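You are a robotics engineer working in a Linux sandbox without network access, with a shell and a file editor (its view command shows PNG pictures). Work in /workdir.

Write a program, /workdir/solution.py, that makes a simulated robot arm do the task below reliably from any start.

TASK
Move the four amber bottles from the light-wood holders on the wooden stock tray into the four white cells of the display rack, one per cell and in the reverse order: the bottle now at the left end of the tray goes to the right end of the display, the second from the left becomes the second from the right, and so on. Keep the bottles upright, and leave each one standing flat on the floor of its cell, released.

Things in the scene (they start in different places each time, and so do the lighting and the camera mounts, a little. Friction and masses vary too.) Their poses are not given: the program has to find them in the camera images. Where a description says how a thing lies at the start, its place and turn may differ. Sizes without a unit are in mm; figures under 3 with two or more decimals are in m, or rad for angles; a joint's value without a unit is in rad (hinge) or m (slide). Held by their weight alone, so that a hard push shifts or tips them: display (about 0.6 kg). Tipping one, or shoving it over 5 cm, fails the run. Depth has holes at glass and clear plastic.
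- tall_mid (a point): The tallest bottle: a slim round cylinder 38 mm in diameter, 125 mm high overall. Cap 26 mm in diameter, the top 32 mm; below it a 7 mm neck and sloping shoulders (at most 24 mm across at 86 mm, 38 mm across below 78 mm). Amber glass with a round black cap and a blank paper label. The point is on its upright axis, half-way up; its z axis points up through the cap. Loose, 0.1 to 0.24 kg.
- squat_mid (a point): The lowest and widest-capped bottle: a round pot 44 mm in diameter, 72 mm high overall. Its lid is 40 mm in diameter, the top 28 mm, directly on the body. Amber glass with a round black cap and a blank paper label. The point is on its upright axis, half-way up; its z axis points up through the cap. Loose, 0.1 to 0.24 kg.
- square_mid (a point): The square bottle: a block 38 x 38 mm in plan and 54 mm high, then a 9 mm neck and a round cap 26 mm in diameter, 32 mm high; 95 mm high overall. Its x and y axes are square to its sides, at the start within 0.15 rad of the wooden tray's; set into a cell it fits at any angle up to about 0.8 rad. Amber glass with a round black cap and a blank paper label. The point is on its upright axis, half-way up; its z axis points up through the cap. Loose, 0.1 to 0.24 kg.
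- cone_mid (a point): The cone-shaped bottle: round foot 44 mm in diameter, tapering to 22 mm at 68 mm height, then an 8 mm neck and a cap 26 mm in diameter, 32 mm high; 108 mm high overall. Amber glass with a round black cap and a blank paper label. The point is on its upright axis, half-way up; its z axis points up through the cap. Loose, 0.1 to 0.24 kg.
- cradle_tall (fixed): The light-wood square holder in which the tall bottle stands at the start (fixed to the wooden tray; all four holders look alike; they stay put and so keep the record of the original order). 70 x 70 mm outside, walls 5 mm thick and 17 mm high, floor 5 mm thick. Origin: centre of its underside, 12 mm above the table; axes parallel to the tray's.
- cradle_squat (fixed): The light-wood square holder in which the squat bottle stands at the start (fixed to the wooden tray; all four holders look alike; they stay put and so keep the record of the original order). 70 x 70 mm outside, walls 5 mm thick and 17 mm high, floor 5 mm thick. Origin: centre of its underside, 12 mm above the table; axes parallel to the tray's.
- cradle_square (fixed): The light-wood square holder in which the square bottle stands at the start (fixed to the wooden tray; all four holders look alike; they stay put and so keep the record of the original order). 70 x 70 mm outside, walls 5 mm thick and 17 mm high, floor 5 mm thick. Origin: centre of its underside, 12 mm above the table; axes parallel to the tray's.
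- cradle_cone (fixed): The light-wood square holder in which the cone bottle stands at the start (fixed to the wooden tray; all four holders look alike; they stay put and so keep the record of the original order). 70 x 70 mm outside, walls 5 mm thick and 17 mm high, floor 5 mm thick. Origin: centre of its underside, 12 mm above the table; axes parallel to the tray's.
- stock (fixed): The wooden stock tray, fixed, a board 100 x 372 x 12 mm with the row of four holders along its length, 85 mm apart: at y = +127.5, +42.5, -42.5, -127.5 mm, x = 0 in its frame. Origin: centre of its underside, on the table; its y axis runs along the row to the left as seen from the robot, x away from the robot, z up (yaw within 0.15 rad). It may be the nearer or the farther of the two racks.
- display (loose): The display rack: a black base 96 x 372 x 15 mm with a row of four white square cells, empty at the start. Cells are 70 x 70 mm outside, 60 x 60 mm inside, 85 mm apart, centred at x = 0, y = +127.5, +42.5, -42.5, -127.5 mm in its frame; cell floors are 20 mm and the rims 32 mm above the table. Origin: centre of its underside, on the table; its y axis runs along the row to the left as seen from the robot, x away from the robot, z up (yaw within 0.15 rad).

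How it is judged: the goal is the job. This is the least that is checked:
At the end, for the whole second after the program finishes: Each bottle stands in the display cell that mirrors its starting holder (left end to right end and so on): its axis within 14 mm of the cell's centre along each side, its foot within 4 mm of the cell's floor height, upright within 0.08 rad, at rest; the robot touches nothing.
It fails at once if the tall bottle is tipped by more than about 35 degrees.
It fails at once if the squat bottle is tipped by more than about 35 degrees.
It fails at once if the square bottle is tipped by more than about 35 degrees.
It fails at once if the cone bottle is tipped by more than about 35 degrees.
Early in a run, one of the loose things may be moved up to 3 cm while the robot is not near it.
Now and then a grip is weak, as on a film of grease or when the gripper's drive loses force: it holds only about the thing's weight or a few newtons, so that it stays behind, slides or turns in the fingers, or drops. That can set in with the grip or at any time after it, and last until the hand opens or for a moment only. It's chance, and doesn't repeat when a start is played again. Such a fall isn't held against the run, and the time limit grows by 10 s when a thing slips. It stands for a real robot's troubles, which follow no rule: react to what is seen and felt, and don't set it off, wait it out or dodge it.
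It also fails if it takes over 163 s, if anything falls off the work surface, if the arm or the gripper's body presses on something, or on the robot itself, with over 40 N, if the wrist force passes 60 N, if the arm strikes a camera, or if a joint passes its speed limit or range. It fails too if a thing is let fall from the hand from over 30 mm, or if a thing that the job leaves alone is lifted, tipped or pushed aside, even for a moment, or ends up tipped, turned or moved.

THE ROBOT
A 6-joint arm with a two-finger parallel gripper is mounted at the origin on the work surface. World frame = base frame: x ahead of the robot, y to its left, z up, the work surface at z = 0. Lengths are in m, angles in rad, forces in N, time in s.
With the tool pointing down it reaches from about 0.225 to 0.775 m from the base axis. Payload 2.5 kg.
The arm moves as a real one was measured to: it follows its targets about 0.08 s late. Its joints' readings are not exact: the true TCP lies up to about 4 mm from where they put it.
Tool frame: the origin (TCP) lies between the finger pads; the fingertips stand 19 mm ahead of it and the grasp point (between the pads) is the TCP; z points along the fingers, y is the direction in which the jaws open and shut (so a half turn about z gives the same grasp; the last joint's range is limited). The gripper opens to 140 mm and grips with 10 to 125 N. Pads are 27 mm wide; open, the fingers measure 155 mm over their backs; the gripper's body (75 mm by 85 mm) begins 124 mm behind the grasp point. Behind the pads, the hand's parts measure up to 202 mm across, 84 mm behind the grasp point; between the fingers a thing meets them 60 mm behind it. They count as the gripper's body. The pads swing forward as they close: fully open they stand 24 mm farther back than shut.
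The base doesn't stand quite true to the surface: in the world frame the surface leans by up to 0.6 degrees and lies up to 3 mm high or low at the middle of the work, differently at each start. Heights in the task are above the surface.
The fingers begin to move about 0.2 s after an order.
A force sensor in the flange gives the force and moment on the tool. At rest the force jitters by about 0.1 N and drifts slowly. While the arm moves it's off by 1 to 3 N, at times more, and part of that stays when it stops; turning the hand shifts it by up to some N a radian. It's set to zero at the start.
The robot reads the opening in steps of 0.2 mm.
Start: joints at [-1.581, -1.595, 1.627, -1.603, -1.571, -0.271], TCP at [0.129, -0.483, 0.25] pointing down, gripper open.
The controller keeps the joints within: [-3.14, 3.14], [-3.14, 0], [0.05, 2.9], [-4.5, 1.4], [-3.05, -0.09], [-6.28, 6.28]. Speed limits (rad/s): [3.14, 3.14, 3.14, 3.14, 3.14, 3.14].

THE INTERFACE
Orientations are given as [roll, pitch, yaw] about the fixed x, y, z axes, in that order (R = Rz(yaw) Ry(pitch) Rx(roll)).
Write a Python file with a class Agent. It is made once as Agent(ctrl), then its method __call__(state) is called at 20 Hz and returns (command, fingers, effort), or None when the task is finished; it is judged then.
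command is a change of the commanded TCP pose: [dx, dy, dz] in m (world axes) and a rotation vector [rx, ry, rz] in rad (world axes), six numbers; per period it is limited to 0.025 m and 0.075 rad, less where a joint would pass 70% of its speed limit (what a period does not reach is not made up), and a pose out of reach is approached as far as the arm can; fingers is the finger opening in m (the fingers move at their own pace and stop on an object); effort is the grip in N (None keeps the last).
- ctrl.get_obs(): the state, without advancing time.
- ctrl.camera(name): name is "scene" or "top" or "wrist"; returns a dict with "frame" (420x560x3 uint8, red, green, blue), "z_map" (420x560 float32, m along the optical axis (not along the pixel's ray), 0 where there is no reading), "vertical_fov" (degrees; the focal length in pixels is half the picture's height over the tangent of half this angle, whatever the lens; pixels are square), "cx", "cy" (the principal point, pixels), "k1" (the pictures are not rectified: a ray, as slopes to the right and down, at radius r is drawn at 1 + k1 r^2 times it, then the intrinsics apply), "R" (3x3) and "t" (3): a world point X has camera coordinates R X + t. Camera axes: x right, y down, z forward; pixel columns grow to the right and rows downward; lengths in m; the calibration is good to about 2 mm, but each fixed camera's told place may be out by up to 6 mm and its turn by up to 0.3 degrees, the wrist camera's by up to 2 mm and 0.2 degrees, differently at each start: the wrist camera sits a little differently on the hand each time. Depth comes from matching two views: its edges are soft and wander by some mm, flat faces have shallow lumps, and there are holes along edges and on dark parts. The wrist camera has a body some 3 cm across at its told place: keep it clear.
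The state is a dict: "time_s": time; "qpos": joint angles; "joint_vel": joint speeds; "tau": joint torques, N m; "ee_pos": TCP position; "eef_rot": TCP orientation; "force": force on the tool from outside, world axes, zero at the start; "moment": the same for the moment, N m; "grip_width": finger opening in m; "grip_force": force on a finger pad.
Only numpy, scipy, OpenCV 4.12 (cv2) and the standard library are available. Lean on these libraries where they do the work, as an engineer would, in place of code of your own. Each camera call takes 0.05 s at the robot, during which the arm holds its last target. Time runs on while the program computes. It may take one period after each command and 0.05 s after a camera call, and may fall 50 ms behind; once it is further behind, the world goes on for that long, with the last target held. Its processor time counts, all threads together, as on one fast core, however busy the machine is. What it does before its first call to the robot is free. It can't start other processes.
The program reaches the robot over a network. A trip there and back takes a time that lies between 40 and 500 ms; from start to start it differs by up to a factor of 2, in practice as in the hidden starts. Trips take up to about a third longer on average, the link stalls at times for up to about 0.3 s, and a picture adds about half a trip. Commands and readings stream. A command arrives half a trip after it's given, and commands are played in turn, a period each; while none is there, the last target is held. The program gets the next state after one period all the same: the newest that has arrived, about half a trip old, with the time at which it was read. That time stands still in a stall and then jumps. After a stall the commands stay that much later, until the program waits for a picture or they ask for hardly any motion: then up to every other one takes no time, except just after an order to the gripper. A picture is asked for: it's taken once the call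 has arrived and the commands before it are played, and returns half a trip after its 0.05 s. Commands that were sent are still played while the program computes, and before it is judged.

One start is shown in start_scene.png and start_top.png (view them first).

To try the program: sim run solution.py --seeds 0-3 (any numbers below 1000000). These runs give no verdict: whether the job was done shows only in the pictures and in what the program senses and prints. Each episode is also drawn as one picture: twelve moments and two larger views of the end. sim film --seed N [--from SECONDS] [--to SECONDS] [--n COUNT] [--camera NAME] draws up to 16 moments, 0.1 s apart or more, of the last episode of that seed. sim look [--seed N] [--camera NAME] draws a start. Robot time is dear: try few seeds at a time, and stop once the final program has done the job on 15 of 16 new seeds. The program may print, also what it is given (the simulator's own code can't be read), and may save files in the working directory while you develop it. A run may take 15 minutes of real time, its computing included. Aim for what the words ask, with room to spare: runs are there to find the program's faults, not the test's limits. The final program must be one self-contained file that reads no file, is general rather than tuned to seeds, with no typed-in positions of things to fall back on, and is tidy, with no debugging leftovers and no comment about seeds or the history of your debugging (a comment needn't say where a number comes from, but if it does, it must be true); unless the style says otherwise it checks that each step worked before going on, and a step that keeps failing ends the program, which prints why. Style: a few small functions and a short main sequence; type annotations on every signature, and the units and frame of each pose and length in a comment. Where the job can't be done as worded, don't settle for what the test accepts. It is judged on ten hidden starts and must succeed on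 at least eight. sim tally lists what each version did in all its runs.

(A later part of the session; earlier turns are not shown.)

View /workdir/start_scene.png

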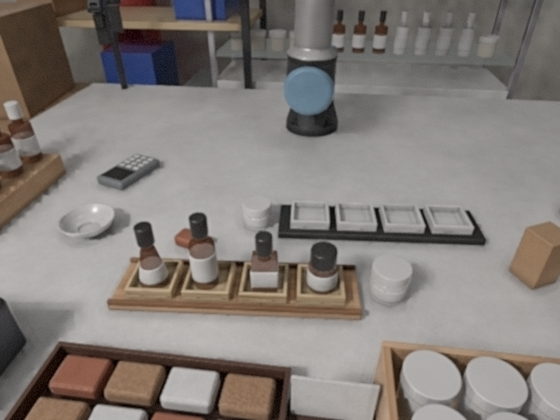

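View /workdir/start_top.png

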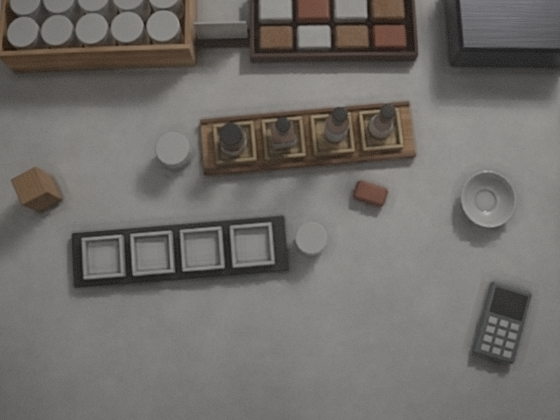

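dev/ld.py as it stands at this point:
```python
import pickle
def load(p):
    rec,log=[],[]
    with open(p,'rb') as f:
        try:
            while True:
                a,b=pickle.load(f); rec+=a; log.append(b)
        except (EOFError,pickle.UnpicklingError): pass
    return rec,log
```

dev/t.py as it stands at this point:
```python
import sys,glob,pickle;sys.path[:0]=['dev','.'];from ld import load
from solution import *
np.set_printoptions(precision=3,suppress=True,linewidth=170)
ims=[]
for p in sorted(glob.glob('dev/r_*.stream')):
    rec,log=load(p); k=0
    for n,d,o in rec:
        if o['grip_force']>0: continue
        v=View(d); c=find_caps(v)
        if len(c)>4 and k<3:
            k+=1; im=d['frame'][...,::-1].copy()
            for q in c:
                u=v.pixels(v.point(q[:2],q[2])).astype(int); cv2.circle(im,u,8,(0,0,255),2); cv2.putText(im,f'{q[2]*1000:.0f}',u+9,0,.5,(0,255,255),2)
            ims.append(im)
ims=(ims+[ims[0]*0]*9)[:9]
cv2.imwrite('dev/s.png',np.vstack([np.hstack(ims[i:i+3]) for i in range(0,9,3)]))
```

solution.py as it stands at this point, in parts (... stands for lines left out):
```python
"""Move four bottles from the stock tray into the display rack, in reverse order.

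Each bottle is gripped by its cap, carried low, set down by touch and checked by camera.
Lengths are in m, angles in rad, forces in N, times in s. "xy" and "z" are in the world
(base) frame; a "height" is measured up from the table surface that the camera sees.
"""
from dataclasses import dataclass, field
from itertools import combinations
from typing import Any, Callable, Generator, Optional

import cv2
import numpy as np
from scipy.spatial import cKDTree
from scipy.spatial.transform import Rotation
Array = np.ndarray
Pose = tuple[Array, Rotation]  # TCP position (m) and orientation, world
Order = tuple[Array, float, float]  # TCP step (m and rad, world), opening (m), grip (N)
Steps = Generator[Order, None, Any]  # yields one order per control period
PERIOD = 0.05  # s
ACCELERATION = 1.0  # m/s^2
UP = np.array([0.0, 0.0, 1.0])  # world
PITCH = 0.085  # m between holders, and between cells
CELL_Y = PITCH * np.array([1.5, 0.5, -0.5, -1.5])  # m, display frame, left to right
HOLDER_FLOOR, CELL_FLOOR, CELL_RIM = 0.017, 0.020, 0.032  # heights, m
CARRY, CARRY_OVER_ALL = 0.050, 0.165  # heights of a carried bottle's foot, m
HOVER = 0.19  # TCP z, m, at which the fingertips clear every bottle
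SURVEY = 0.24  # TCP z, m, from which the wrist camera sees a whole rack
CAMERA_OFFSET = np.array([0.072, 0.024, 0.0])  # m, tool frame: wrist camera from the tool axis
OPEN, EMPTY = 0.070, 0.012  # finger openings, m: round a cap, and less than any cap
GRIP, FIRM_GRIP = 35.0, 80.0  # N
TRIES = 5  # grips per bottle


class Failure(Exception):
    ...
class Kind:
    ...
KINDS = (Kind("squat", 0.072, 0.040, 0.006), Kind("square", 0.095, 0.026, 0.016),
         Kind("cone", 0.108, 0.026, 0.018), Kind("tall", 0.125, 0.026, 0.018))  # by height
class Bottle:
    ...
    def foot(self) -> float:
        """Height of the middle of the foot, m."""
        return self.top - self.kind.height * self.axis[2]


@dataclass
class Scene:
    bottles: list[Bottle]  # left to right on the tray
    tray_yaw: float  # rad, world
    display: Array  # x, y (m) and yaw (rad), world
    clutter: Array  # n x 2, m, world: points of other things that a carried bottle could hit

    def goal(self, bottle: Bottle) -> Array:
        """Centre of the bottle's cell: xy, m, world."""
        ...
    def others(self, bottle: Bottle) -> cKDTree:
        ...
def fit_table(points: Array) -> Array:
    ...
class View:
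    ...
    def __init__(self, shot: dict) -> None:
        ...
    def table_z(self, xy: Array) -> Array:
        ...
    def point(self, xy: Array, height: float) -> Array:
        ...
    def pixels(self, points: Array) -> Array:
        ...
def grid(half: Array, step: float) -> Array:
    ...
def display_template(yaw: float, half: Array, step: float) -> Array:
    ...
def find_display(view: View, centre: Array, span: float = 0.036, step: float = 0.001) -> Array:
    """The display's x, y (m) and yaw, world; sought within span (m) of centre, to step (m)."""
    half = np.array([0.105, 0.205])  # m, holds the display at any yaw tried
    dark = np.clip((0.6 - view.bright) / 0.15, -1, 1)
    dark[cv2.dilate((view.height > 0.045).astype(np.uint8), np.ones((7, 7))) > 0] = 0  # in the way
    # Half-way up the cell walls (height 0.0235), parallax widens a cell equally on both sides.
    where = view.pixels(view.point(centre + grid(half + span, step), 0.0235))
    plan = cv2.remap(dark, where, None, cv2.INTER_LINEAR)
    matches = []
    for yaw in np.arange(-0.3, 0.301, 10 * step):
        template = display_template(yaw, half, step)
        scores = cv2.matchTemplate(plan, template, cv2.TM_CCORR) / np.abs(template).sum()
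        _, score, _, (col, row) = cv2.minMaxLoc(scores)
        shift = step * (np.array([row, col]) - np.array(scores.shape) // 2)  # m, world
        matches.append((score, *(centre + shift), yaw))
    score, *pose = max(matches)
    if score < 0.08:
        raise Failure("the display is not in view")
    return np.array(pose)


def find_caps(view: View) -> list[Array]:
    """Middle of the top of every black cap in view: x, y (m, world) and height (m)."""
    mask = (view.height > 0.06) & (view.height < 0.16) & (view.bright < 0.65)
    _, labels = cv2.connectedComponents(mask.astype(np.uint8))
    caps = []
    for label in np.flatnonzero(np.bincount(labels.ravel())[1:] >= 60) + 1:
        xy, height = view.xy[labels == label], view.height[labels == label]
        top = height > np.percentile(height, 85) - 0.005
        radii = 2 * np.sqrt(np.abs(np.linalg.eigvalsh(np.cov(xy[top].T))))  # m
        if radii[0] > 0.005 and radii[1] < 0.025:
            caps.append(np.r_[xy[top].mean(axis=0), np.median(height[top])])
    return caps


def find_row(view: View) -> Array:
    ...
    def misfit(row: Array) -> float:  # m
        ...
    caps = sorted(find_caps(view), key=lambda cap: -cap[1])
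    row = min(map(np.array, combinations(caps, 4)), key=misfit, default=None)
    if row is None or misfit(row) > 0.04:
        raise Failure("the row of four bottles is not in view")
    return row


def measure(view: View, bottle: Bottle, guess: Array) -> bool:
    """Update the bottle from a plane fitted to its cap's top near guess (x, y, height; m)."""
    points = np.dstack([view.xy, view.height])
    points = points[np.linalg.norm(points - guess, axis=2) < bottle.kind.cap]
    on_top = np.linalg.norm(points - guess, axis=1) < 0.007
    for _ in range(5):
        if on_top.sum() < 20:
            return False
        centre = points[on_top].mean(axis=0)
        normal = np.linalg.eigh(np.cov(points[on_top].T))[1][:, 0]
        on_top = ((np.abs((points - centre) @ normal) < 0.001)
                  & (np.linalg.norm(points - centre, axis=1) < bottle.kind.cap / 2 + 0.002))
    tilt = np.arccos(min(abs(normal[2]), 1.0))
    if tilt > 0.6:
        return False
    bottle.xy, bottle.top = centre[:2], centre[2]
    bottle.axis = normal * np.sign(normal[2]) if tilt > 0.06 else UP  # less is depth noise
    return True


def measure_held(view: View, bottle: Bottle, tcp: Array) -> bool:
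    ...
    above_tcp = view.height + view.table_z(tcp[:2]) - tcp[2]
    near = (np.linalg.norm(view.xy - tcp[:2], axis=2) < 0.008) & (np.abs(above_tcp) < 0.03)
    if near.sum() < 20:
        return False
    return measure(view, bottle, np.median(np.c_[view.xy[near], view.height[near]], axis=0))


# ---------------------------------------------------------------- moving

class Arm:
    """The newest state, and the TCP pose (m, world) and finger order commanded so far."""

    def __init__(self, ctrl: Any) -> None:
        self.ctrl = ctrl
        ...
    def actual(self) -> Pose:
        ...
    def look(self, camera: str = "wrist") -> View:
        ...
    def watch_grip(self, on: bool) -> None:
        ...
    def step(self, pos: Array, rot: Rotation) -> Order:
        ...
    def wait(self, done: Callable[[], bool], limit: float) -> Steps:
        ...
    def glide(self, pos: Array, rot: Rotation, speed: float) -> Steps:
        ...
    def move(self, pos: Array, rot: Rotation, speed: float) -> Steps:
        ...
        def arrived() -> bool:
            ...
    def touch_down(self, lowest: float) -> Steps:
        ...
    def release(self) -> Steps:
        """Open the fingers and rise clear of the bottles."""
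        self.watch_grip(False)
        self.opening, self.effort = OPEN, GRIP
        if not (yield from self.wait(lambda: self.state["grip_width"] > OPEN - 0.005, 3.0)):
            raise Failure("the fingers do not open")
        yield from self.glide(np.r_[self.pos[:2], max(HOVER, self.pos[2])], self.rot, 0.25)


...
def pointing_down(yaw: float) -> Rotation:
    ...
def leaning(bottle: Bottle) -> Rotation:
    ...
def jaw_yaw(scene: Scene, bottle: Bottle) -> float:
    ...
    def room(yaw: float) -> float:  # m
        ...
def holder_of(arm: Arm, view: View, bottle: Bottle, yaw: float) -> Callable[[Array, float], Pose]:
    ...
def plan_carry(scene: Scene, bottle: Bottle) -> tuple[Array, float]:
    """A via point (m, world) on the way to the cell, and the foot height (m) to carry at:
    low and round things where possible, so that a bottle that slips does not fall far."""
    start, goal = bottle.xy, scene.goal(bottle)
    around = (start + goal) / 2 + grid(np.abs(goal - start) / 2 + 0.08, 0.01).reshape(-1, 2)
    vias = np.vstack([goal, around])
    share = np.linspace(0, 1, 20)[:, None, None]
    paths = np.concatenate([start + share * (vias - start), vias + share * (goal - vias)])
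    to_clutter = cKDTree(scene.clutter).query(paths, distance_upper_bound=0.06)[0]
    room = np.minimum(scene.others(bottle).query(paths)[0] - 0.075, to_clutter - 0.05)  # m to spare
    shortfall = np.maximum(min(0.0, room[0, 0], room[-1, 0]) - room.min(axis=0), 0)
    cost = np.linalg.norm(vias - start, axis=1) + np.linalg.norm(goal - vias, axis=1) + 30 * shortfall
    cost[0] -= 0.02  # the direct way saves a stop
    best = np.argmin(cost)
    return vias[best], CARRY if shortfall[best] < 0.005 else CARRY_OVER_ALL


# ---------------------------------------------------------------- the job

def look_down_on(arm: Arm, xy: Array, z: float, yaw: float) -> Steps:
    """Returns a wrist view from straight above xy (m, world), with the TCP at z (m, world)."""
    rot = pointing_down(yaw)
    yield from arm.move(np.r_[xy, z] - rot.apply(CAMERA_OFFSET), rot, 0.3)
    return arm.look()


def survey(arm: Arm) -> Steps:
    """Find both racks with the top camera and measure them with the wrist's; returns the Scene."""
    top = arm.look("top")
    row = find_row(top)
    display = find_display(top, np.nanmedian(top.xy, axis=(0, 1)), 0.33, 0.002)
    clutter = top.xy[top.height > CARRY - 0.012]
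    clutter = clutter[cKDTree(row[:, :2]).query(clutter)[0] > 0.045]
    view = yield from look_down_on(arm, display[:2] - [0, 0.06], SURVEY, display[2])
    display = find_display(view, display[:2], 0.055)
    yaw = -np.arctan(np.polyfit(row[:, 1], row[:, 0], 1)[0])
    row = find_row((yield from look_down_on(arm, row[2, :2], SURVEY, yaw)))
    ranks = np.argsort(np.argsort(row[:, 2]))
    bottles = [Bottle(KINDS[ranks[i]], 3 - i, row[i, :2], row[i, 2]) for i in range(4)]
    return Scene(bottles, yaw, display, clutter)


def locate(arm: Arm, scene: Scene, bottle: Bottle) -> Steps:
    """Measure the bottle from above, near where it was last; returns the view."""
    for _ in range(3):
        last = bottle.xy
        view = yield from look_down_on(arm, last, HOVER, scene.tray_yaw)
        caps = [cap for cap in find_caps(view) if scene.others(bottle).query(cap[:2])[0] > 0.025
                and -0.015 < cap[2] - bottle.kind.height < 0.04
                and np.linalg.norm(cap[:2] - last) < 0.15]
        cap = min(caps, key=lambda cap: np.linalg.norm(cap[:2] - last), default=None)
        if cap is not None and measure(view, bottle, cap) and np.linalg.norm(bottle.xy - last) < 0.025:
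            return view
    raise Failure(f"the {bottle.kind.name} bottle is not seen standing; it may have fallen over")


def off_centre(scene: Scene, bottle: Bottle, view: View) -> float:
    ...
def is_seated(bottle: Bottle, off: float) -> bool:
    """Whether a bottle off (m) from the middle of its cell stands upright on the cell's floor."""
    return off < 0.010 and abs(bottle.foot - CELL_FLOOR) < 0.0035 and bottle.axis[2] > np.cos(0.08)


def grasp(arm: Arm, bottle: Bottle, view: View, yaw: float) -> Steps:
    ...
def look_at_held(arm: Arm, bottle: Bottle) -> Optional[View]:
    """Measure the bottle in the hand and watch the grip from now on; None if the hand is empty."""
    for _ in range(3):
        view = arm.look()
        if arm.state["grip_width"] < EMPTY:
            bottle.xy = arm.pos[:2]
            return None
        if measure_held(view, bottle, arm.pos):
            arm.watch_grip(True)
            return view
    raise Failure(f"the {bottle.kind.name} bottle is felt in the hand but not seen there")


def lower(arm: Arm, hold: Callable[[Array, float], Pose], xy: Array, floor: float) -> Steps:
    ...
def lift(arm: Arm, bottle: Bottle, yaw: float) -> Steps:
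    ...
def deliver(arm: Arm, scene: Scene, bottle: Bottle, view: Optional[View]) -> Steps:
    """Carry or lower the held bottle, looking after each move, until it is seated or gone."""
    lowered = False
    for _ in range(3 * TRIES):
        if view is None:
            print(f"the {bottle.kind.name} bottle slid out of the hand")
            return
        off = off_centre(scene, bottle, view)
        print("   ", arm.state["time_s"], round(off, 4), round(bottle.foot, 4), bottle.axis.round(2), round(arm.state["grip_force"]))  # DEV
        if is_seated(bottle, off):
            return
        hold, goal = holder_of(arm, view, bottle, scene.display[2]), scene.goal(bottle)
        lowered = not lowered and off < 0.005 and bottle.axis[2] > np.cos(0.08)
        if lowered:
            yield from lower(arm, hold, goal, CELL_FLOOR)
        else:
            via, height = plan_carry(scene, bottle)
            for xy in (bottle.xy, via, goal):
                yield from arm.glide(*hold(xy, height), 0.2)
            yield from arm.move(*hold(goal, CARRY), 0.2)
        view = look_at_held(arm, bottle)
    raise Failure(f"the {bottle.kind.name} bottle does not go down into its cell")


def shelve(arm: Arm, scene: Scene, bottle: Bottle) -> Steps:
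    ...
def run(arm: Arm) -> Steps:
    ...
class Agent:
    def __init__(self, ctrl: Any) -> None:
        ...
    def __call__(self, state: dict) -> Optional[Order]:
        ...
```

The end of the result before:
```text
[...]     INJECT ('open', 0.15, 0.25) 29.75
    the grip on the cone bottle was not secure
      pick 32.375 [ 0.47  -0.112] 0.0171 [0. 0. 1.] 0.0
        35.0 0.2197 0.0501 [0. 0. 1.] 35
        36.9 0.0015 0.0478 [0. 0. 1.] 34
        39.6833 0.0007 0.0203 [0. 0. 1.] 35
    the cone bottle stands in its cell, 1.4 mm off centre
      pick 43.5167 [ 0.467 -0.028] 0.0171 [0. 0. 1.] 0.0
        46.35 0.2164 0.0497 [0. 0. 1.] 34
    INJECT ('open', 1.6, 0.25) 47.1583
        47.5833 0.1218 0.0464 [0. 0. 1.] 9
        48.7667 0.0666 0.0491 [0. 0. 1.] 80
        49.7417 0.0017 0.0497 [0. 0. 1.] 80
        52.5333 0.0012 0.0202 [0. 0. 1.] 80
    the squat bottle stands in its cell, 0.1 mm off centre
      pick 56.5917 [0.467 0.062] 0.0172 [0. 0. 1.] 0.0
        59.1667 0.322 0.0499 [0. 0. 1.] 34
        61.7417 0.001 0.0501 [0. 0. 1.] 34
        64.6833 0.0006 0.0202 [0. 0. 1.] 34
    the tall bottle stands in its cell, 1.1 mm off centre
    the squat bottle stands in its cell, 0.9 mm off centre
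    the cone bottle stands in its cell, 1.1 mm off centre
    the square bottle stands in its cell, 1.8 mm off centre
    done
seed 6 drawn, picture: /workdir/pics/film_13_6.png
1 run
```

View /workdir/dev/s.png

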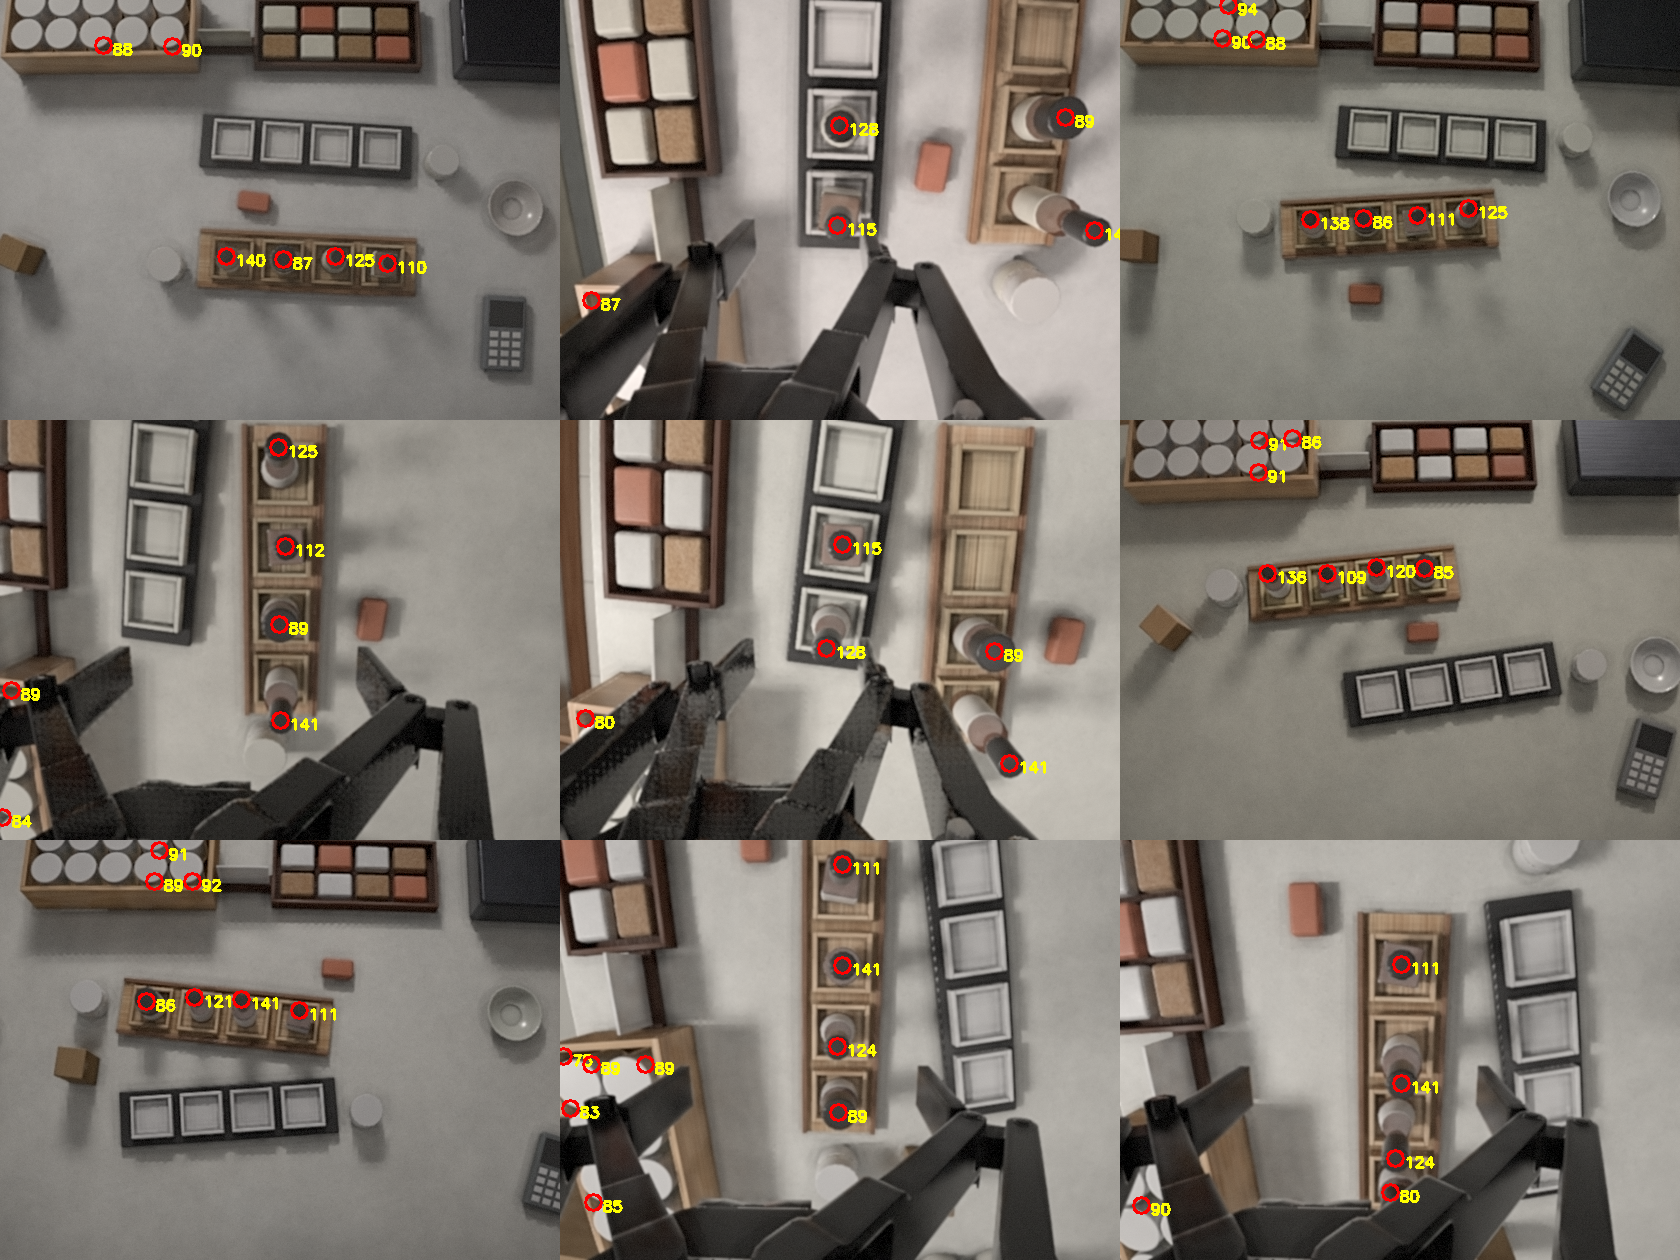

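```bash
cd /workdir; mv dev/r_*.stream dev/old/; python3 - <<'E'
s=open('solution.py').read()
def rep(a,b):
    global s
    assert s.count(a)==1,a
    s=s.replace(a,b)
rep('''        """Open the fingers and rise clear of the bottles."""
        self.watch_grip(False)
        self.opening, self.effort = OPEN, GRIP
        if not (yield from self.wait(lambda: self.state["grip_width"] > OPEN - 0.005, 3.0)):
            raise Failure("the fingers do not open")
        yield from self.glide(np.r_[self.pos[:2], max(HOVER, self.pos[2])], self.rot, 0.25)
''','''        """Let go and rise clear. An empty hand rises first, so as not to brush a dropped bottle."""
        above = np.r_[self.pos[:2], max(HOVER, self.pos[2])]  # m, world
        self.watch_grip(False)
        if self.state["grip_width"] < EMPTY:
            yield from self.move(above, self.rot, 0.25)
        self.opening, self.effort = OPEN, GRIP
        if not (yield from self.wait(lambda: self.state["grip_width"] > OPEN - 0.005, 3.0)):
            raise Failure("the fingers do not open")
        yield from self.glide(above, self.rot, 0.25)
''')
rep('''    yield from arm.move(np.r_[xy, z] - rot.apply(CAMERA_OFFSET), rot, 0.3)
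''','''    tcp = xy - rot.apply(CAMERA_OFFSET)[:2]  # m, world
    yield from arm.move(np.r_[tcp * min(1.0, REACH / np.linalg.norm(tcp)), z], rot, 0.3)
''')
rep('''"""Returns a wrist view from straight above xy (m, world), with the TCP at z (m, world)."""''','''"""Returns a wrist view from above xy (m, world), with the TCP at z (m, world)."""''')
rep('''CAMERA_OFFSET =''','''REACH = 0.76  # m from the base axis, within which pictures are taken
CAMERA_OFFSET =''')
a=s.index('    top = arm.look("top")'); b=s.index('    ranks =')
s=s[:a]+'''    top, rough_row = look_for(arm, "top", find_row)
    display = find_display(top, np.nanmedian(top.xy, axis=(0, 1)), 0.33, 0.002)
    yaw = -np.arctan(np.polyfit(rough_row[:, 1], rough_row[:, 0], 1)[0])
    aside = np.array([0, -0.06])  # m, world: the wrist camera sees farther left than right
    yield from go_above(arm, display[:2] + aside, SURVEY, display[2])
    _, display = look_for(arm, "wrist", lambda view: find_display(view, display[:2], 0.055))
    yield from go_above(arm, rough_row[:, :2].mean(axis=0) + aside, SURVEY, yaw)
    _, row = look_for(arm, "wrist", find_row)
    clutter = top.xy[top.height > CARRY - 0.012]
    clutter = clutter[cKDTree(rough_row[:, :2]).query(clutter)[0] > 0.045]
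    clutter += np.median(row - rough_row, axis=0)[:2]  # the top camera's error
'''+s[b:]
rep('''def look_down_on(arm: Arm, xy: Array, z: float, yaw: float) -> Steps:
    """Returns a wrist view from above xy (m, world), with the TCP at z (m, world)."""''','''def go_above(arm: Arm, xy: Array, z: float, yaw: float) -> Steps:
    """Bring the wrist camera above xy (m, world), with the TCP at z (m, world)."""''')
rep(''', z], rot, 0.3)
    return arm.look()
''',''', z], rot, 0.3)


def look_for(arm: Arm, camera: str, find: Callable[[View], Array]) -> tuple[View, Array]:
    """A view and what find makes of it, from up to three pictures."""
    for _ in range(2):
        with suppress(Failure):
            return (view := arm.look(camera)), find(view)
    return (view := arm.look(camera)), find(view)
''')
rep('from dataclasses','from contextlib import suppress\nfrom dataclasses')
rep('''        view = yield from look_down_on(arm, last, HOVER, scene.tray_yaw)
''','''        yield from go_above(arm, last, HOVER, scene.tray_yaw)
        view = arm.look()
''')
rep('distance_upper_bound=0.06','distance_upper_bound=0.08')
rep('''    cost = np.linalg.norm(vias - start, axis=1) + np.linalg.norm(goal - vias, axis=1) + 30 * shortfall
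''','''    length = np.linalg.norm(vias - start, axis=1) + np.linalg.norm(goal - vias, axis=1)
    cost = length + 30 * shortfall - 2 * np.minimum(to_clutter.min(axis=0), 0.07)  # m
''')
open('solution.py','w').write(s)
E
cat > dev/t.py <<'E'
import sys,glob,pickle;sys.path[:0]=['dev','.'];from ld import load
src=open('solution.py').read().replace("    if score < 0.08:","    SC.append(score)\n    if score < 0.08:").replace("            caps.append(","            CP.append((*xy[top].mean(0),len(xy),*radii*1000,np.median(view.bright[labels==label][top])))\n            caps.append(")
SC=[];CP=[];exec(src)
np.set_printoptions(precision=2,suppress=True,linewidth=170)
for p in sorted(glob.glob('dev/old/r_*.stream')):
    rec,log=load(p); out=[]
    for i in (0,2):
        CP.clear(); v=View(rec[i][1]); r=find_row(v); c=np.array(CP); c=c[cKDTree(c[:,:2]).query(r[:,:2])[1]]; out+=[c[:,2].min(),c[:,3].min(),c[:,4].max(),c[:,5].max()]
    SC.clear(); t=View(rec[0][1]); d=find_display(t,np.nanmedian(t.xy,axis=(0,1)),.33,.002); d=find_display(View(rec[1][1]),d[:2],.055); D=[]
    base=[]
    for n,dd,o in rec[3:]:
        if o['grip_force']>0 and abs(o['ee_pos'][0]-d[0])<.03:
            w=View(dd); D.append(find_display(w,d[:2]))
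    v=View(rec[1][1]); u=v.pixels(v.point(d[:2]+np.array([[-.042,0],[.042,0],[0,0]]),.015)).astype(int)
    # soap height
    hs=[]
    for n,dd,o in rec[1:3]:
        w=View(dd); f=dd['frame'].astype(float); m=(f[...,0]>1.6*f[...,2])&(f[...,0]>1.5*f[...,1])&(w.xy[...,0]<.76)&np.isfinite(w.height)
        if m.sum()>100: hs.append(np.percentile(w.height[m],80)*1000)
    print(np.array(out),np.array(SC[:2]),round(min(SC),2),v.bright[u[:,1],u[:,0]],np.array(hs),np.abs(np.array(D)-d).max(0)*1000)
E
python3 dev/t.py
sed -i "s/st\['grip_width'\]+.004 if st\['grip_force'\]>0 else st\['grip_width'\]/.05/" dev/inj.txt; . dev/inj.sh; inj "{1:('open',.3,.4),3:('open',1.7,.4),5:('open',2.0,.4),7:('open',1.3,.4)}"; sim run dev/inj.py --seeds 4
```

```text
[201.     7.37  18.37   0.36 553.    10.82  18.57   0.44] [0.8  0.69] 0.23 [0.17 0.33 0.19] [326.91 338.21] [ 1.  1. 10.]
[168.     7.32  13.95   0.39 517.     9.83  18.44   0.46] [0.59 0.63] 0.22 [0.48 0.46 0.41] [81.1] [ 1.  1. 10.]
[199.     6.88  15.11   0.35 525.    10.43  19.33   0.38] [0.6  0.67] 0.23 [0.33 0.36 0.31] [ 23.37 321.28] [ 1.  1. 10.]
[174.     6.66  16.45   0.41 507.     9.94  18.98   0.45] [0.7  0.67] 0.24 [0.4  0.36 0.34] [375.72 373.39] [1. 1. 0.]
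[171.     8.22  16.51   0.44 597.    11.03  18.47   0.42] [0.6  0.65] 0.23 [0.29 0.41 0.14] [378.84 319.31] [1. 1. 0.]
[160.     6.6   16.89   0.36 534.    10.12  18.87   0.39] [0.6  0.65] 0.24 [0.33 0.39 0.26] [ 22.6  370.42] [ 2.  1. 10.]
[168.     6.61  15.29   0.42 446.    10.14  18.49   0.49] [0.72 0.59] 0.25 [0.42 0.44 0.33] [] [ 1.  2. 10.]
[231.     7.75  15.5    0.4  545.    11.07  18.52   0.39] [0.75 0.66] 0.23 [0.38 0.32 0.32] [322.41 321.55] [2. 1. 0.]
[171.     8.22  16.51   0.44 595.    10.88  18.53   0.42] [0.6  0.65] 0.23 [0.26 0.41 0.19] [377.87 314.68] [1. 1. 0.]
seed 4: ran (70.49 s, 7.44 s of it while the program computed)
  peaks (forces smoothed over 0.04 s; joint_speed as a share of its limit): {'wrist_N': 11.82, 'joint_speed': 0.36}
  printed:
    /workdir/dev/r_1799221259_486
      pick 6.3833 [ 0.431 -0.08 ] 0.0166 [0. 0. 1.] 0.0
    INJECT ('open', 0.3, 0.4) 8.5417
    the grip on the tall bottle was not secure
      pick 10.7917 [ 0.43  -0.079] 0.0169 [0. 0. 1.] 0.0
        13.4333 0.3505 0.0498 [0. 0. 1.] 34
        16.3583 0.0016 0.0466 [0. 0. 1.] 34
        19.5583 0.0004 0.0198 [0. 0. 1.] 34
    the tall bottle stands in its cell, 1.7 mm off centre
      pick 23.8083 [ 0.441 -0.   ] 0.0168 [0. 0. 1.] 0.0
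        26.625 0.2518 0.0497 [0. 0. 1.] 34
    INJECT ('open', 1.7, 0.4) 27.4667
    the squat bottle slid out of the hand
      pick 31.4083 [0.597 0.045] -0.0001 [0. 0. 1.] 0.0
        34.7083 0.0893 0.0496 [0. 0. 1.] 34
        35.975 0.0009 0.0492 [0. 0. 1.] 34
        39.5583 0.0008 0.0199 [0. 0. 1.] 35
    the squat bottle stands in its cell, 0.8 mm off centre
      pick 43.7417 [0.451 0.088] 0.0166 [0. 0. 1.] 0.0
        46.4667 0.2457 0.05 [0. 0. 1.] 34
    INJECT ('open', 2.0, 0.4) 47.6417
        48.6333 0.0027 0.0296 [ 0.1  -0.12  0.99] 76
        49.7 0.003 0.0501 [-0.05  0.1   0.99] 78
        51.0167 0.0012 0.0499 [0. 0. 1.] 78
        53.825 0.0027 0.0215 [-0.  -0.1  1. ] 78
        54.9 0.0042 0.0498 [-0.03  0.09  1.  ] 78
        55.9667 0.0004 0.05 [0. 0. 1.] 78
        58.8583 0.0041 0.0219 [ 0.02 -0.14  0.99] 78
        59.95 0.0048 0.0505 [0.05 0.16 0.99] 78
        61.175 0.0049 0.0522 [-0.03 -0.18  0.98] 78
        62.3167 0.0061 0.0505 [-0.    0.19  0.98] 78
        63.5167 0.0058 0.052 [-0.01 -0.18  0.98] 78
        64.825 0.0052 0.0503 [0.01 0.16 0.99] 78
        66.0333 0.0045 0.0509 [ 0.03 -0.08  1.  ] 78
        67.0917 0.0026 0.0498 [-0.06  0.03  1.  ] 78
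    stopped: the square bottle does not go down into its cell
seed 4 drawn, picture: /workdir/pics/film_14_4.png
1 run
```

```bash
cd /workdir; python3 -c "
import sys;sys.path.insert(0,'dev');from ld import load;import glob,cv2,numpy as np
from solution import *
rec,log=load(glob.glob('dev/r_*.stream')[0]); o=[]
for i,(n,d,s) in enumerate(rec):
    if 46<s['time_s']<66:
        v=View(d); z=np.clip((v.height+v.table_z(s['ee_pos'][:2])-s['ee_pos'][2]+.03)/.06,0,1)
        c=cv2.applyColorMap((np.nan_to_num(z)*255).astype(np.uint8),cv2.COLORMAP_TURBO); c[np.isnan(z)]=255
        sl=np.s_[160:280,195:305]; o.append(cv2.resize(np.vstack([d['frame'][sl][...,::-1],c[sl]]),None,fx=2.5,fy=2.5,interpolation=0)); print(s['time_s'],s['eef_rot'].round(2),s['ee_pos'].round(4),s['grip_width'],s['force'].round(1))
cv2.imwrite('dev/s.png',np.vstack([np.hstack(o[:6]),np.hstack(o[6:12])]))
"; sim film --seed 4 --from 47 --to 64 --n 16
```

View /workdir/dev/s.png

```text
46.4667 [ 3.14 -0.   -1.69] [0.4507 0.0876 0.13  ] 0.02415 [-0.3  1.7 -1.8]
48.4667 [-3.14 -0.   -1.67] [ 0.6746 -0.0149  0.1296] 0.02093 [0.6 2.  7.8]
48.6333 [-3.14 -0.   -1.67] [ 0.6747 -0.0149  0.13  ] 0.0207 [-0.2  2.8 11.7]
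49.7 [-3.03 -0.11 -1.68] [ 0.6709 -0.0134  0.1505] 0.020470000000000002 [ 0.6  1.6 -2.1]
51.0167 [-3.09 -0.02 -1.67] [ 0.6717 -0.017   0.1508] 0.020470000000000002 [ 0.3  1.4 -2.8]
53.825 [-3.09 -0.02 -1.67] [ 0.672  -0.0158  0.1219] 0.020470000000000002 [-0.1  2.1  0.2]
54.9 [-3.08 -0.12 -1.68] [ 0.6714 -0.0125  0.1506] 0.020470000000000002 [-0.7  2.1 -1.9]
55.9667 [-3.11 -0.03 -1.67] [ 0.6716 -0.0173  0.151 ] 0.020470000000000002 [ 0.1  1.4 -2. ]
58.8583 [-3.11 -0.03 -1.67] [ 0.6722 -0.0172  0.1221] 0.020470000000000002 [-0.3  2.4  0.6]
59.95 [-3.07 -0.16 -1.68] [ 0.6715 -0.0122  0.1509] 0.020470000000000002 [ 0.2  1.6 -2.3]
61.175 [-3.04  0.01 -1.67] [ 0.6712 -0.0182  0.1511] 0.020470000000000002 [-0.4  1.5 -2.7]
62.3167 [-3.06 -0.17 -1.69] [ 0.6718 -0.0121  0.1505] 0.020470000000000002 [-0.6  1.8 -1.9]
63.5167 [-3.08  0.02 -1.67] [ 0.6715 -0.0195  0.1511] 0.020470000000000002 [-0.1  1.4 -1.9]
64.825 [-3.08 -0.17 -1.68] [ 0.6718 -0.0125  0.1508] 0.020470000000000002 [-0.4  2.1 -2.3]
picture: /workdir/pics/part_0_4.png
```

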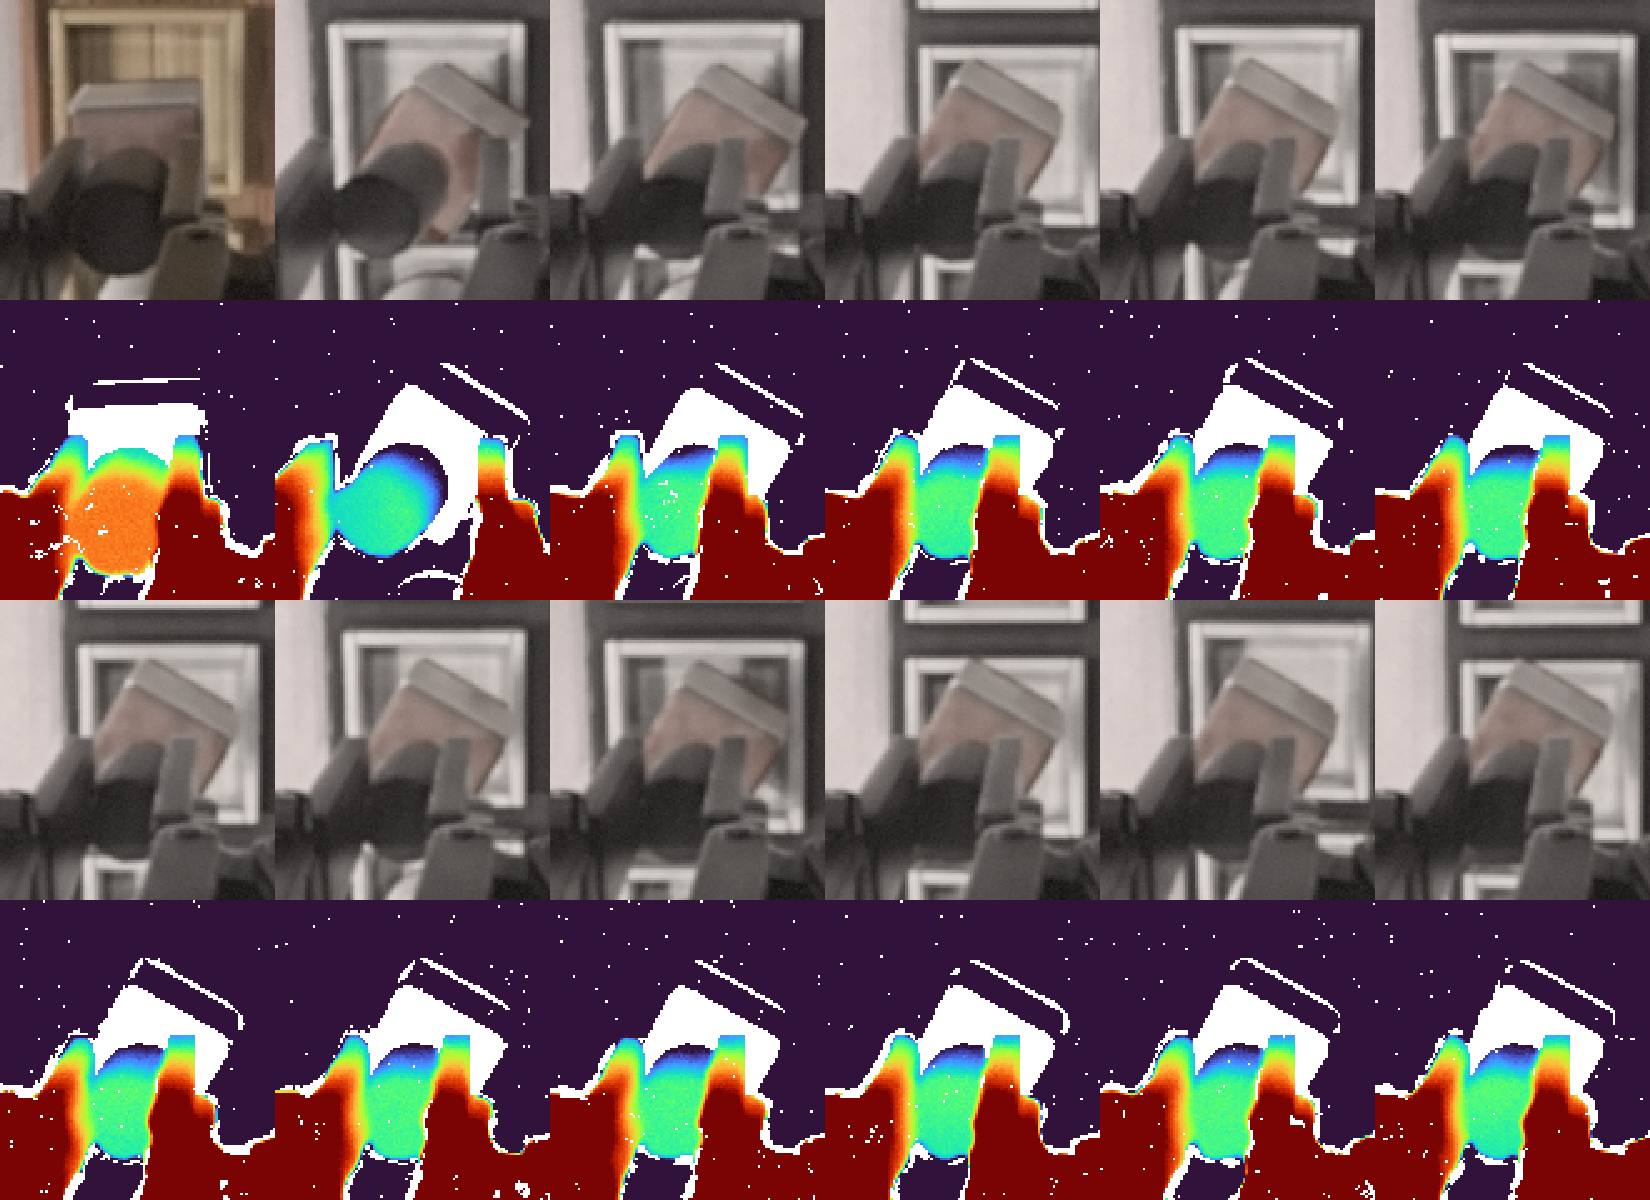

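```bash
cd /workdir; python3 -c "
import sys;sys.path.insert(0,'dev');from ld import load;import glob,cv2,numpy as np
from solution import *
np.set_printoptions(precision=3,suppress=True,linewidth=170)
rec,log=load(glob.glob('dev/r_*.stream')[0]); o=[]
for i,(n,d,s) in enumerate(rec):
    if 46<s['time_s']<66:
        v=View(d); R=Rotation.from_euler('xyz',s['eef_rot']); b=Bottle(KINDS[1],0,np.zeros(2),0); measure_held(v,b,s['ee_pos'])
        P=(v.point(v.xy,v.height)-s['ee_pos'])@R.as_matrix()
        m=(np.abs(P[...,1])<.004)&(np.abs(P[...,2])<.03)
        prof=[np.median(P[...,2][m&(np.abs(P[...,0]-x)<.001)])*1000 for x in np.arange(-.01,.0161,.002)]
        print(s['time_s'],s['eef_rot'][1].round(2),R.inv().apply(b.axis),np.array(prof).round(1),v.plane, (d['R']@R.as_matrix())[2])
" 2>/dev/null
```

View /workdir/pics/part_0_4.png

```text
46.4667 -0.0 [ 0.  0. -1.] [-15.1 -15.5 -15.5 -15.6 -15.5 -15.8 -15.8 -16.  -15.8 -15.4 -13.4  -1.1   nan   nan] [-0.008 -0.008  0.005] [-0.216 -0.     0.976]
48.4667 -0.0 [ 0.462  0.266 -0.846] [ 7.4  7.2  6.9  6.9  7.2  7.5  9.  14.7 19.9 26.3  nan  nan  nan  nan] [-0.009 -0.007  0.006] [-0.216  0.001  0.976]
48.6333 -0.0 [ 0.11  -0.118 -0.987] [ 6.7  6.7  6.6  6.6  6.1  6.1  6.5  6.8 17.8  nan  nan  nan  nan  nan] [-0.009 -0.007  0.006] [-0.216  0.     0.976]
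49.7 -0.11 [ 0.023 -0.053 -0.998] [ 6.2  5.8  5.7  5.6  5.4  5.3  5.3  6.5 19.1 28.4  nan  nan  nan  nan] [-0.009 -0.008  0.006] [-0.216  0.     0.976]
51.0167 -0.02 [ 0.019 -0.055 -0.998] [ 6.1  6.2  5.8  5.9  5.8  5.5  5.7  6.4 18.2  nan  nan  nan  nan  nan] [-0.009 -0.008  0.006] [-0.216  0.     0.976]
53.825 -0.02 [ 0.116 -0.064 -0.991] [ 6.4  6.4  6.2  5.9  5.9  5.7  5.8  6.3 18.1  nan  nan  nan  nan  nan] [-0.009 -0.008  0.006] [-0.216 -0.001  0.976]
54.9 -0.12 [ 0.025 -0.026 -0.999] [ 5.8  5.7  5.7  5.7  5.5  5.4  5.5  6.6 19.5 28.6  nan  nan  nan  nan] [-0.009 -0.008  0.006] [-0.216  0.     0.976]
55.9667 -0.03 [ 0.026 -0.028 -0.999] [ 6.   5.8  5.8  6.1  5.8  5.6  5.7  6.2 18.4 28.6  nan  nan  nan  nan] [-0.009 -0.007  0.006] [-0.216  0.     0.976]
58.8583 -0.03 [ 0.162 -0.067 -0.984] [ 6.5  6.2  6.2  6.   5.9  5.9  6.   6.1 17.4 29.9  nan  nan  nan  nan] [-0.009 -0.007  0.006] [-0.216 -0.001  0.976]
59.95 -0.16 [-0.007 -0.097 -0.995] [ 6.1  5.9  5.9  5.6  5.6  5.4  5.5  6.4 17.8 25.4  nan  nan  nan  nan] [-0.009 -0.008  0.006] [-0.216  0.     0.976]
61.175 0.01 [ 0.161 -0.087 -0.983] [ 6.2  6.2  5.7  5.7  5.4  5.6  5.7  6.7 18.3 28.8  nan  nan  nan  nan] [-0.009 -0.007  0.006] [-0.216  0.     0.976]
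62.3167 -0.17 [-0.019 -0.053 -0.998] [ 5.9  6.   5.7  5.5  5.5  5.4  5.5  7.  19.6 29.8  nan  nan  nan  nan] [-0.009 -0.008  0.006] [-0.216  0.     0.976]
63.5167 0.02 [ 0.187 -0.063 -0.98 ] [ 6.2  6.2  5.7  5.7  5.5  5.5  5.7  6.5 18.5 29.2  nan  nan  nan  nan] [-0.009 -0.007  0.006] [-0.216  0.     0.976]
64.825 -0.17 [ 0.005 -0.054 -0.999] [ 6.3  5.9  5.8  5.5  5.4  5.5  5.6  6.4 17.7 28.6  nan  nan  nan  nan] [-0.009 -0.008  0.006] [-0.216  0.     0.976]
```

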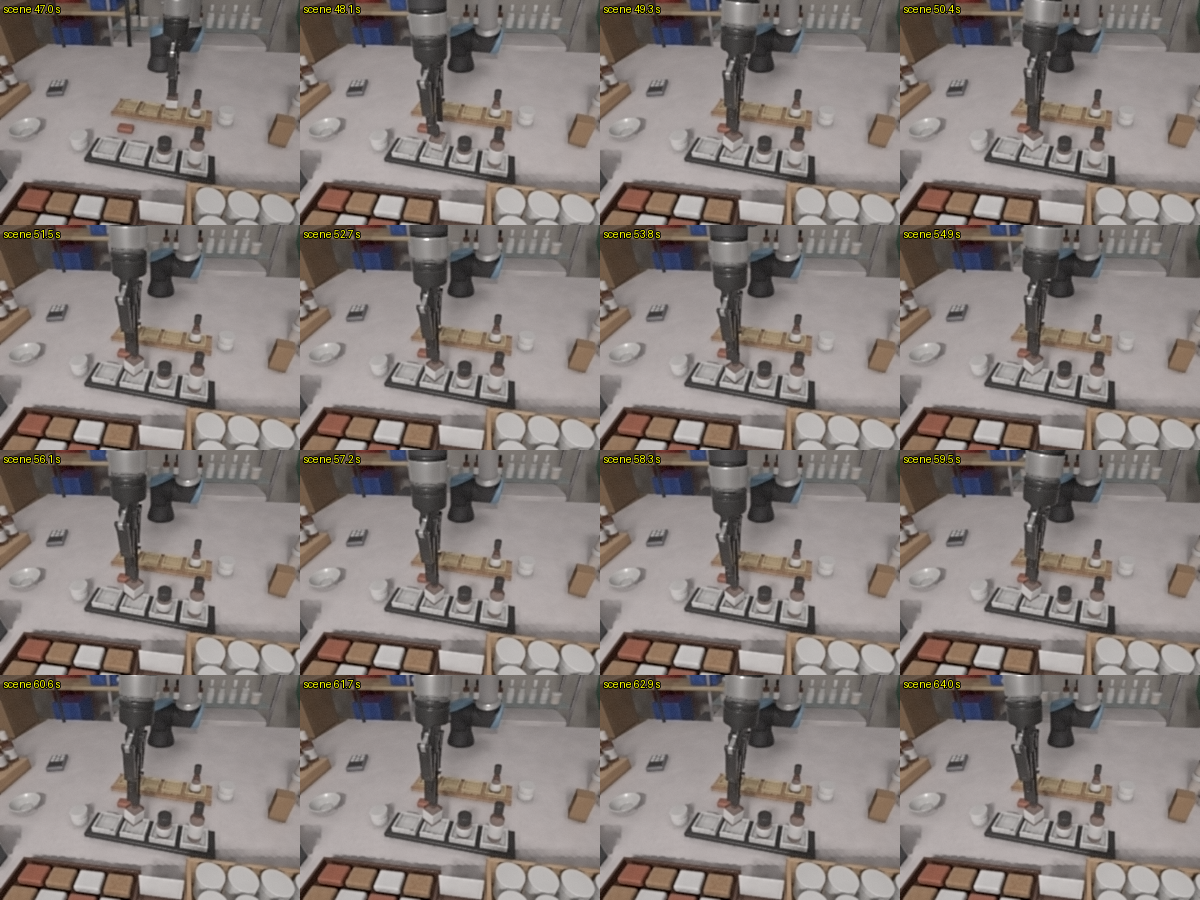

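```bash
cd /workdir; python3 - <<'E'
s=open('solution.py').read()
def rep(a,b):
    global s
    assert s.count(a)==1,a
    s=s.replace(a,b)
a=s.index('def measure(view'); b=s.index('# ---------------------------------------------------------------- moving')
s=s[:a]+'''def fit_cap(view: View, guess: Array, diameter: float) -> Optional[tuple[Array, Array]]:
    """Middle (x, y, height; m) and upward normal (world) of the flat top of a cap of this
    diameter (m) near guess (x, y, height; m): the gently sloping plane that most points lie on."""
    points = np.dstack([view.xy, view.height])
    points = points[np.linalg.norm(points - guess, axis=2) < 0.75 * diameter]
    if len(points) < 100:
        return None
    a, b, c = points[np.random.default_rng(0).integers(len(points), size=(3, 400))]
    normals = np.cross(b - a, c - a)
    normals /= np.linalg.norm(normals, axis=1, keepdims=True) + 1e-12
    on_plane = np.abs(points @ normals.T - np.sum(a * normals, axis=1)) < 0.0005
    best = np.argmax(on_plane.sum(axis=0) * (np.abs(normals[:, 2]) > np.cos(0.6)))
    flat = points[on_plane[:, best]]
    normal = np.linalg.eigh(np.cov(flat.T))[1][:, 0]
    if len(flat) < 100 or abs(normal[2]) < np.cos(0.6):
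        return None
    top = points[np.abs((points - flat.mean(axis=0)) @ normal) < 0.0012]
    return top.mean(axis=0), normal * np.sign(normal[2])


def fit_held_cap(view: View, tcp: Pose, diameter: float) -> Optional[tuple[Array, Array]]:
    """As fit_cap, for a cap between the pads with the TCP at this pose (m, world)."""
    pos, jaws = tcp[0], tcp[1].apply([0, 1, 0])
    local = (view.point(view.xy, view.height) - pos) @ tcp[1].as_matrix()  # m, tool frame
    between = np.all(np.abs(local) < [0.012, 0.005, 0.03], axis=2)
    if between.sum() < 20:
        return None
    cap = fit_cap(view, np.median(np.c_[view.xy[between], view.height[between]], axis=0), diameter)
    if cap is None:
        return None
    # A pad hides one side of the cap, but along the jaws the pads centre it and hold it square.
    middle, normal = cap
    middle = middle - jaws * ((view.point(middle[:2], middle[2]) - pos) @ jaws)
    normal = normal - jaws * (normal @ jaws)
    return middle, normal / np.linalg.norm(normal)


'''+s[b:]
rep('''        return self.top - self.kind.height * self.axis[2]
''','''        return self.top - self.kind.height * self.axis[2]

    @property
    def tilt(self) -> float:
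        """Angle from upright, rad."""
        return float(np.arccos(self.axis[2]))

    def update(self, middle: Array, normal: Array) -> None:
        """Take in the middle (x, y, height; m) and the normal (world) of the cap's top."""
        self.xy, self.top = middle[:2], middle[2]
        self.axis = normal if normal[2] < np.cos(0.07) else UP  # less tilt is depth noise
''')
rep('''        if cap is not None and measure(view, bottle, cap) and np.linalg.norm(bottle.xy - last) < 0.025:
            return view
''','''        if cap is not None and (fit := fit_cap(view, cap, bottle.kind.cap)):
            bottle.update(*fit)
            if np.linalg.norm(bottle.xy - last) < 0.025:
                return view
''')
rep('''        if measure_held(view, bottle, arm.pos):
''','''        if fit := fit_held_cap(view, (arm.pos, arm.rot), bottle.kind.cap):
            bottle.update(*fit)
''')
rep('''stands upright on the cell's floor."""
    return off < 0.010 and abs(bottle.foot - CELL_FLOOR) < 0.0035 and bottle.axis[2] > np.cos(0.08)''','''is down on the cell's floor.
    (A free bottle that is down there can only be standing flat.)"""
    return off < 0.012 and abs(bottle.foot - CELL_FLOOR) < 0.0035 and bottle.tilt < 0.12''')
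rep("bottle.axis[2] > np.cos(0.08)","bottle.tilt < 0.12")
open('solution.py','w').write(s)
E
cat > dev/t.py <<'E'
import sys,glob;sys.path.insert(0,'dev');from ld import load
from solution import *
np.set_printoptions(precision=3,suppress=True,linewidth=170)
rec,log=load(glob.glob('dev/r_*.stream')[0])
for i,(n,d,s) in enumerate(rec):
    if 46<s['time_s']<66:
        v=View(d); R=Rotation.from_euler('xyz',s['eef_rot']); m,a=fit_held_cap(v,(s['ee_pos'],R),.026)
        print(s['time_s'],R.inv().apply(a),R.inv().apply(v.point(m[:2],m[2])-s['ee_pos'])*1000)
H=[];S=[]
for p in sorted(glob.glob('dev/old/r_*.stream')):
    for n,d,s in load(p)[0][3:]:
        v=View(d); R=Rotation.from_euler('xyz',s['eef_rot'])
        if s['grip_force']>20:
            m,a=fit_held_cap(v,(s['ee_pos'],R),.04 if s['grip_width']>.03 else .026); H.append([R.inv().apply(a)[0],R.inv().apply(v.point(m[:2],m[2])-s['ee_pos'])[0]*1000])
        else:
            for g in find_caps(v):
                if np.linalg.norm(g[:2]+v.t@v.R[:,:2])<.03:
                    m,a=fit_cap(v,g,.04 if g[2]<.1 else .026); S.append([np.arccos(a[2]),*((m-g)*1000)])
for X in (H,S): X=np.array(X); print(len(X),X.mean(0),X.std(0),np.abs(X).max(0))
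E
python3 dev/t.py
```

```text
Traceback (most recent call last):
  File "/workdir/dev/t.py", line 2, in <module>
    from solution import *
ModuleNotFoundError: No module named 'solution'
```

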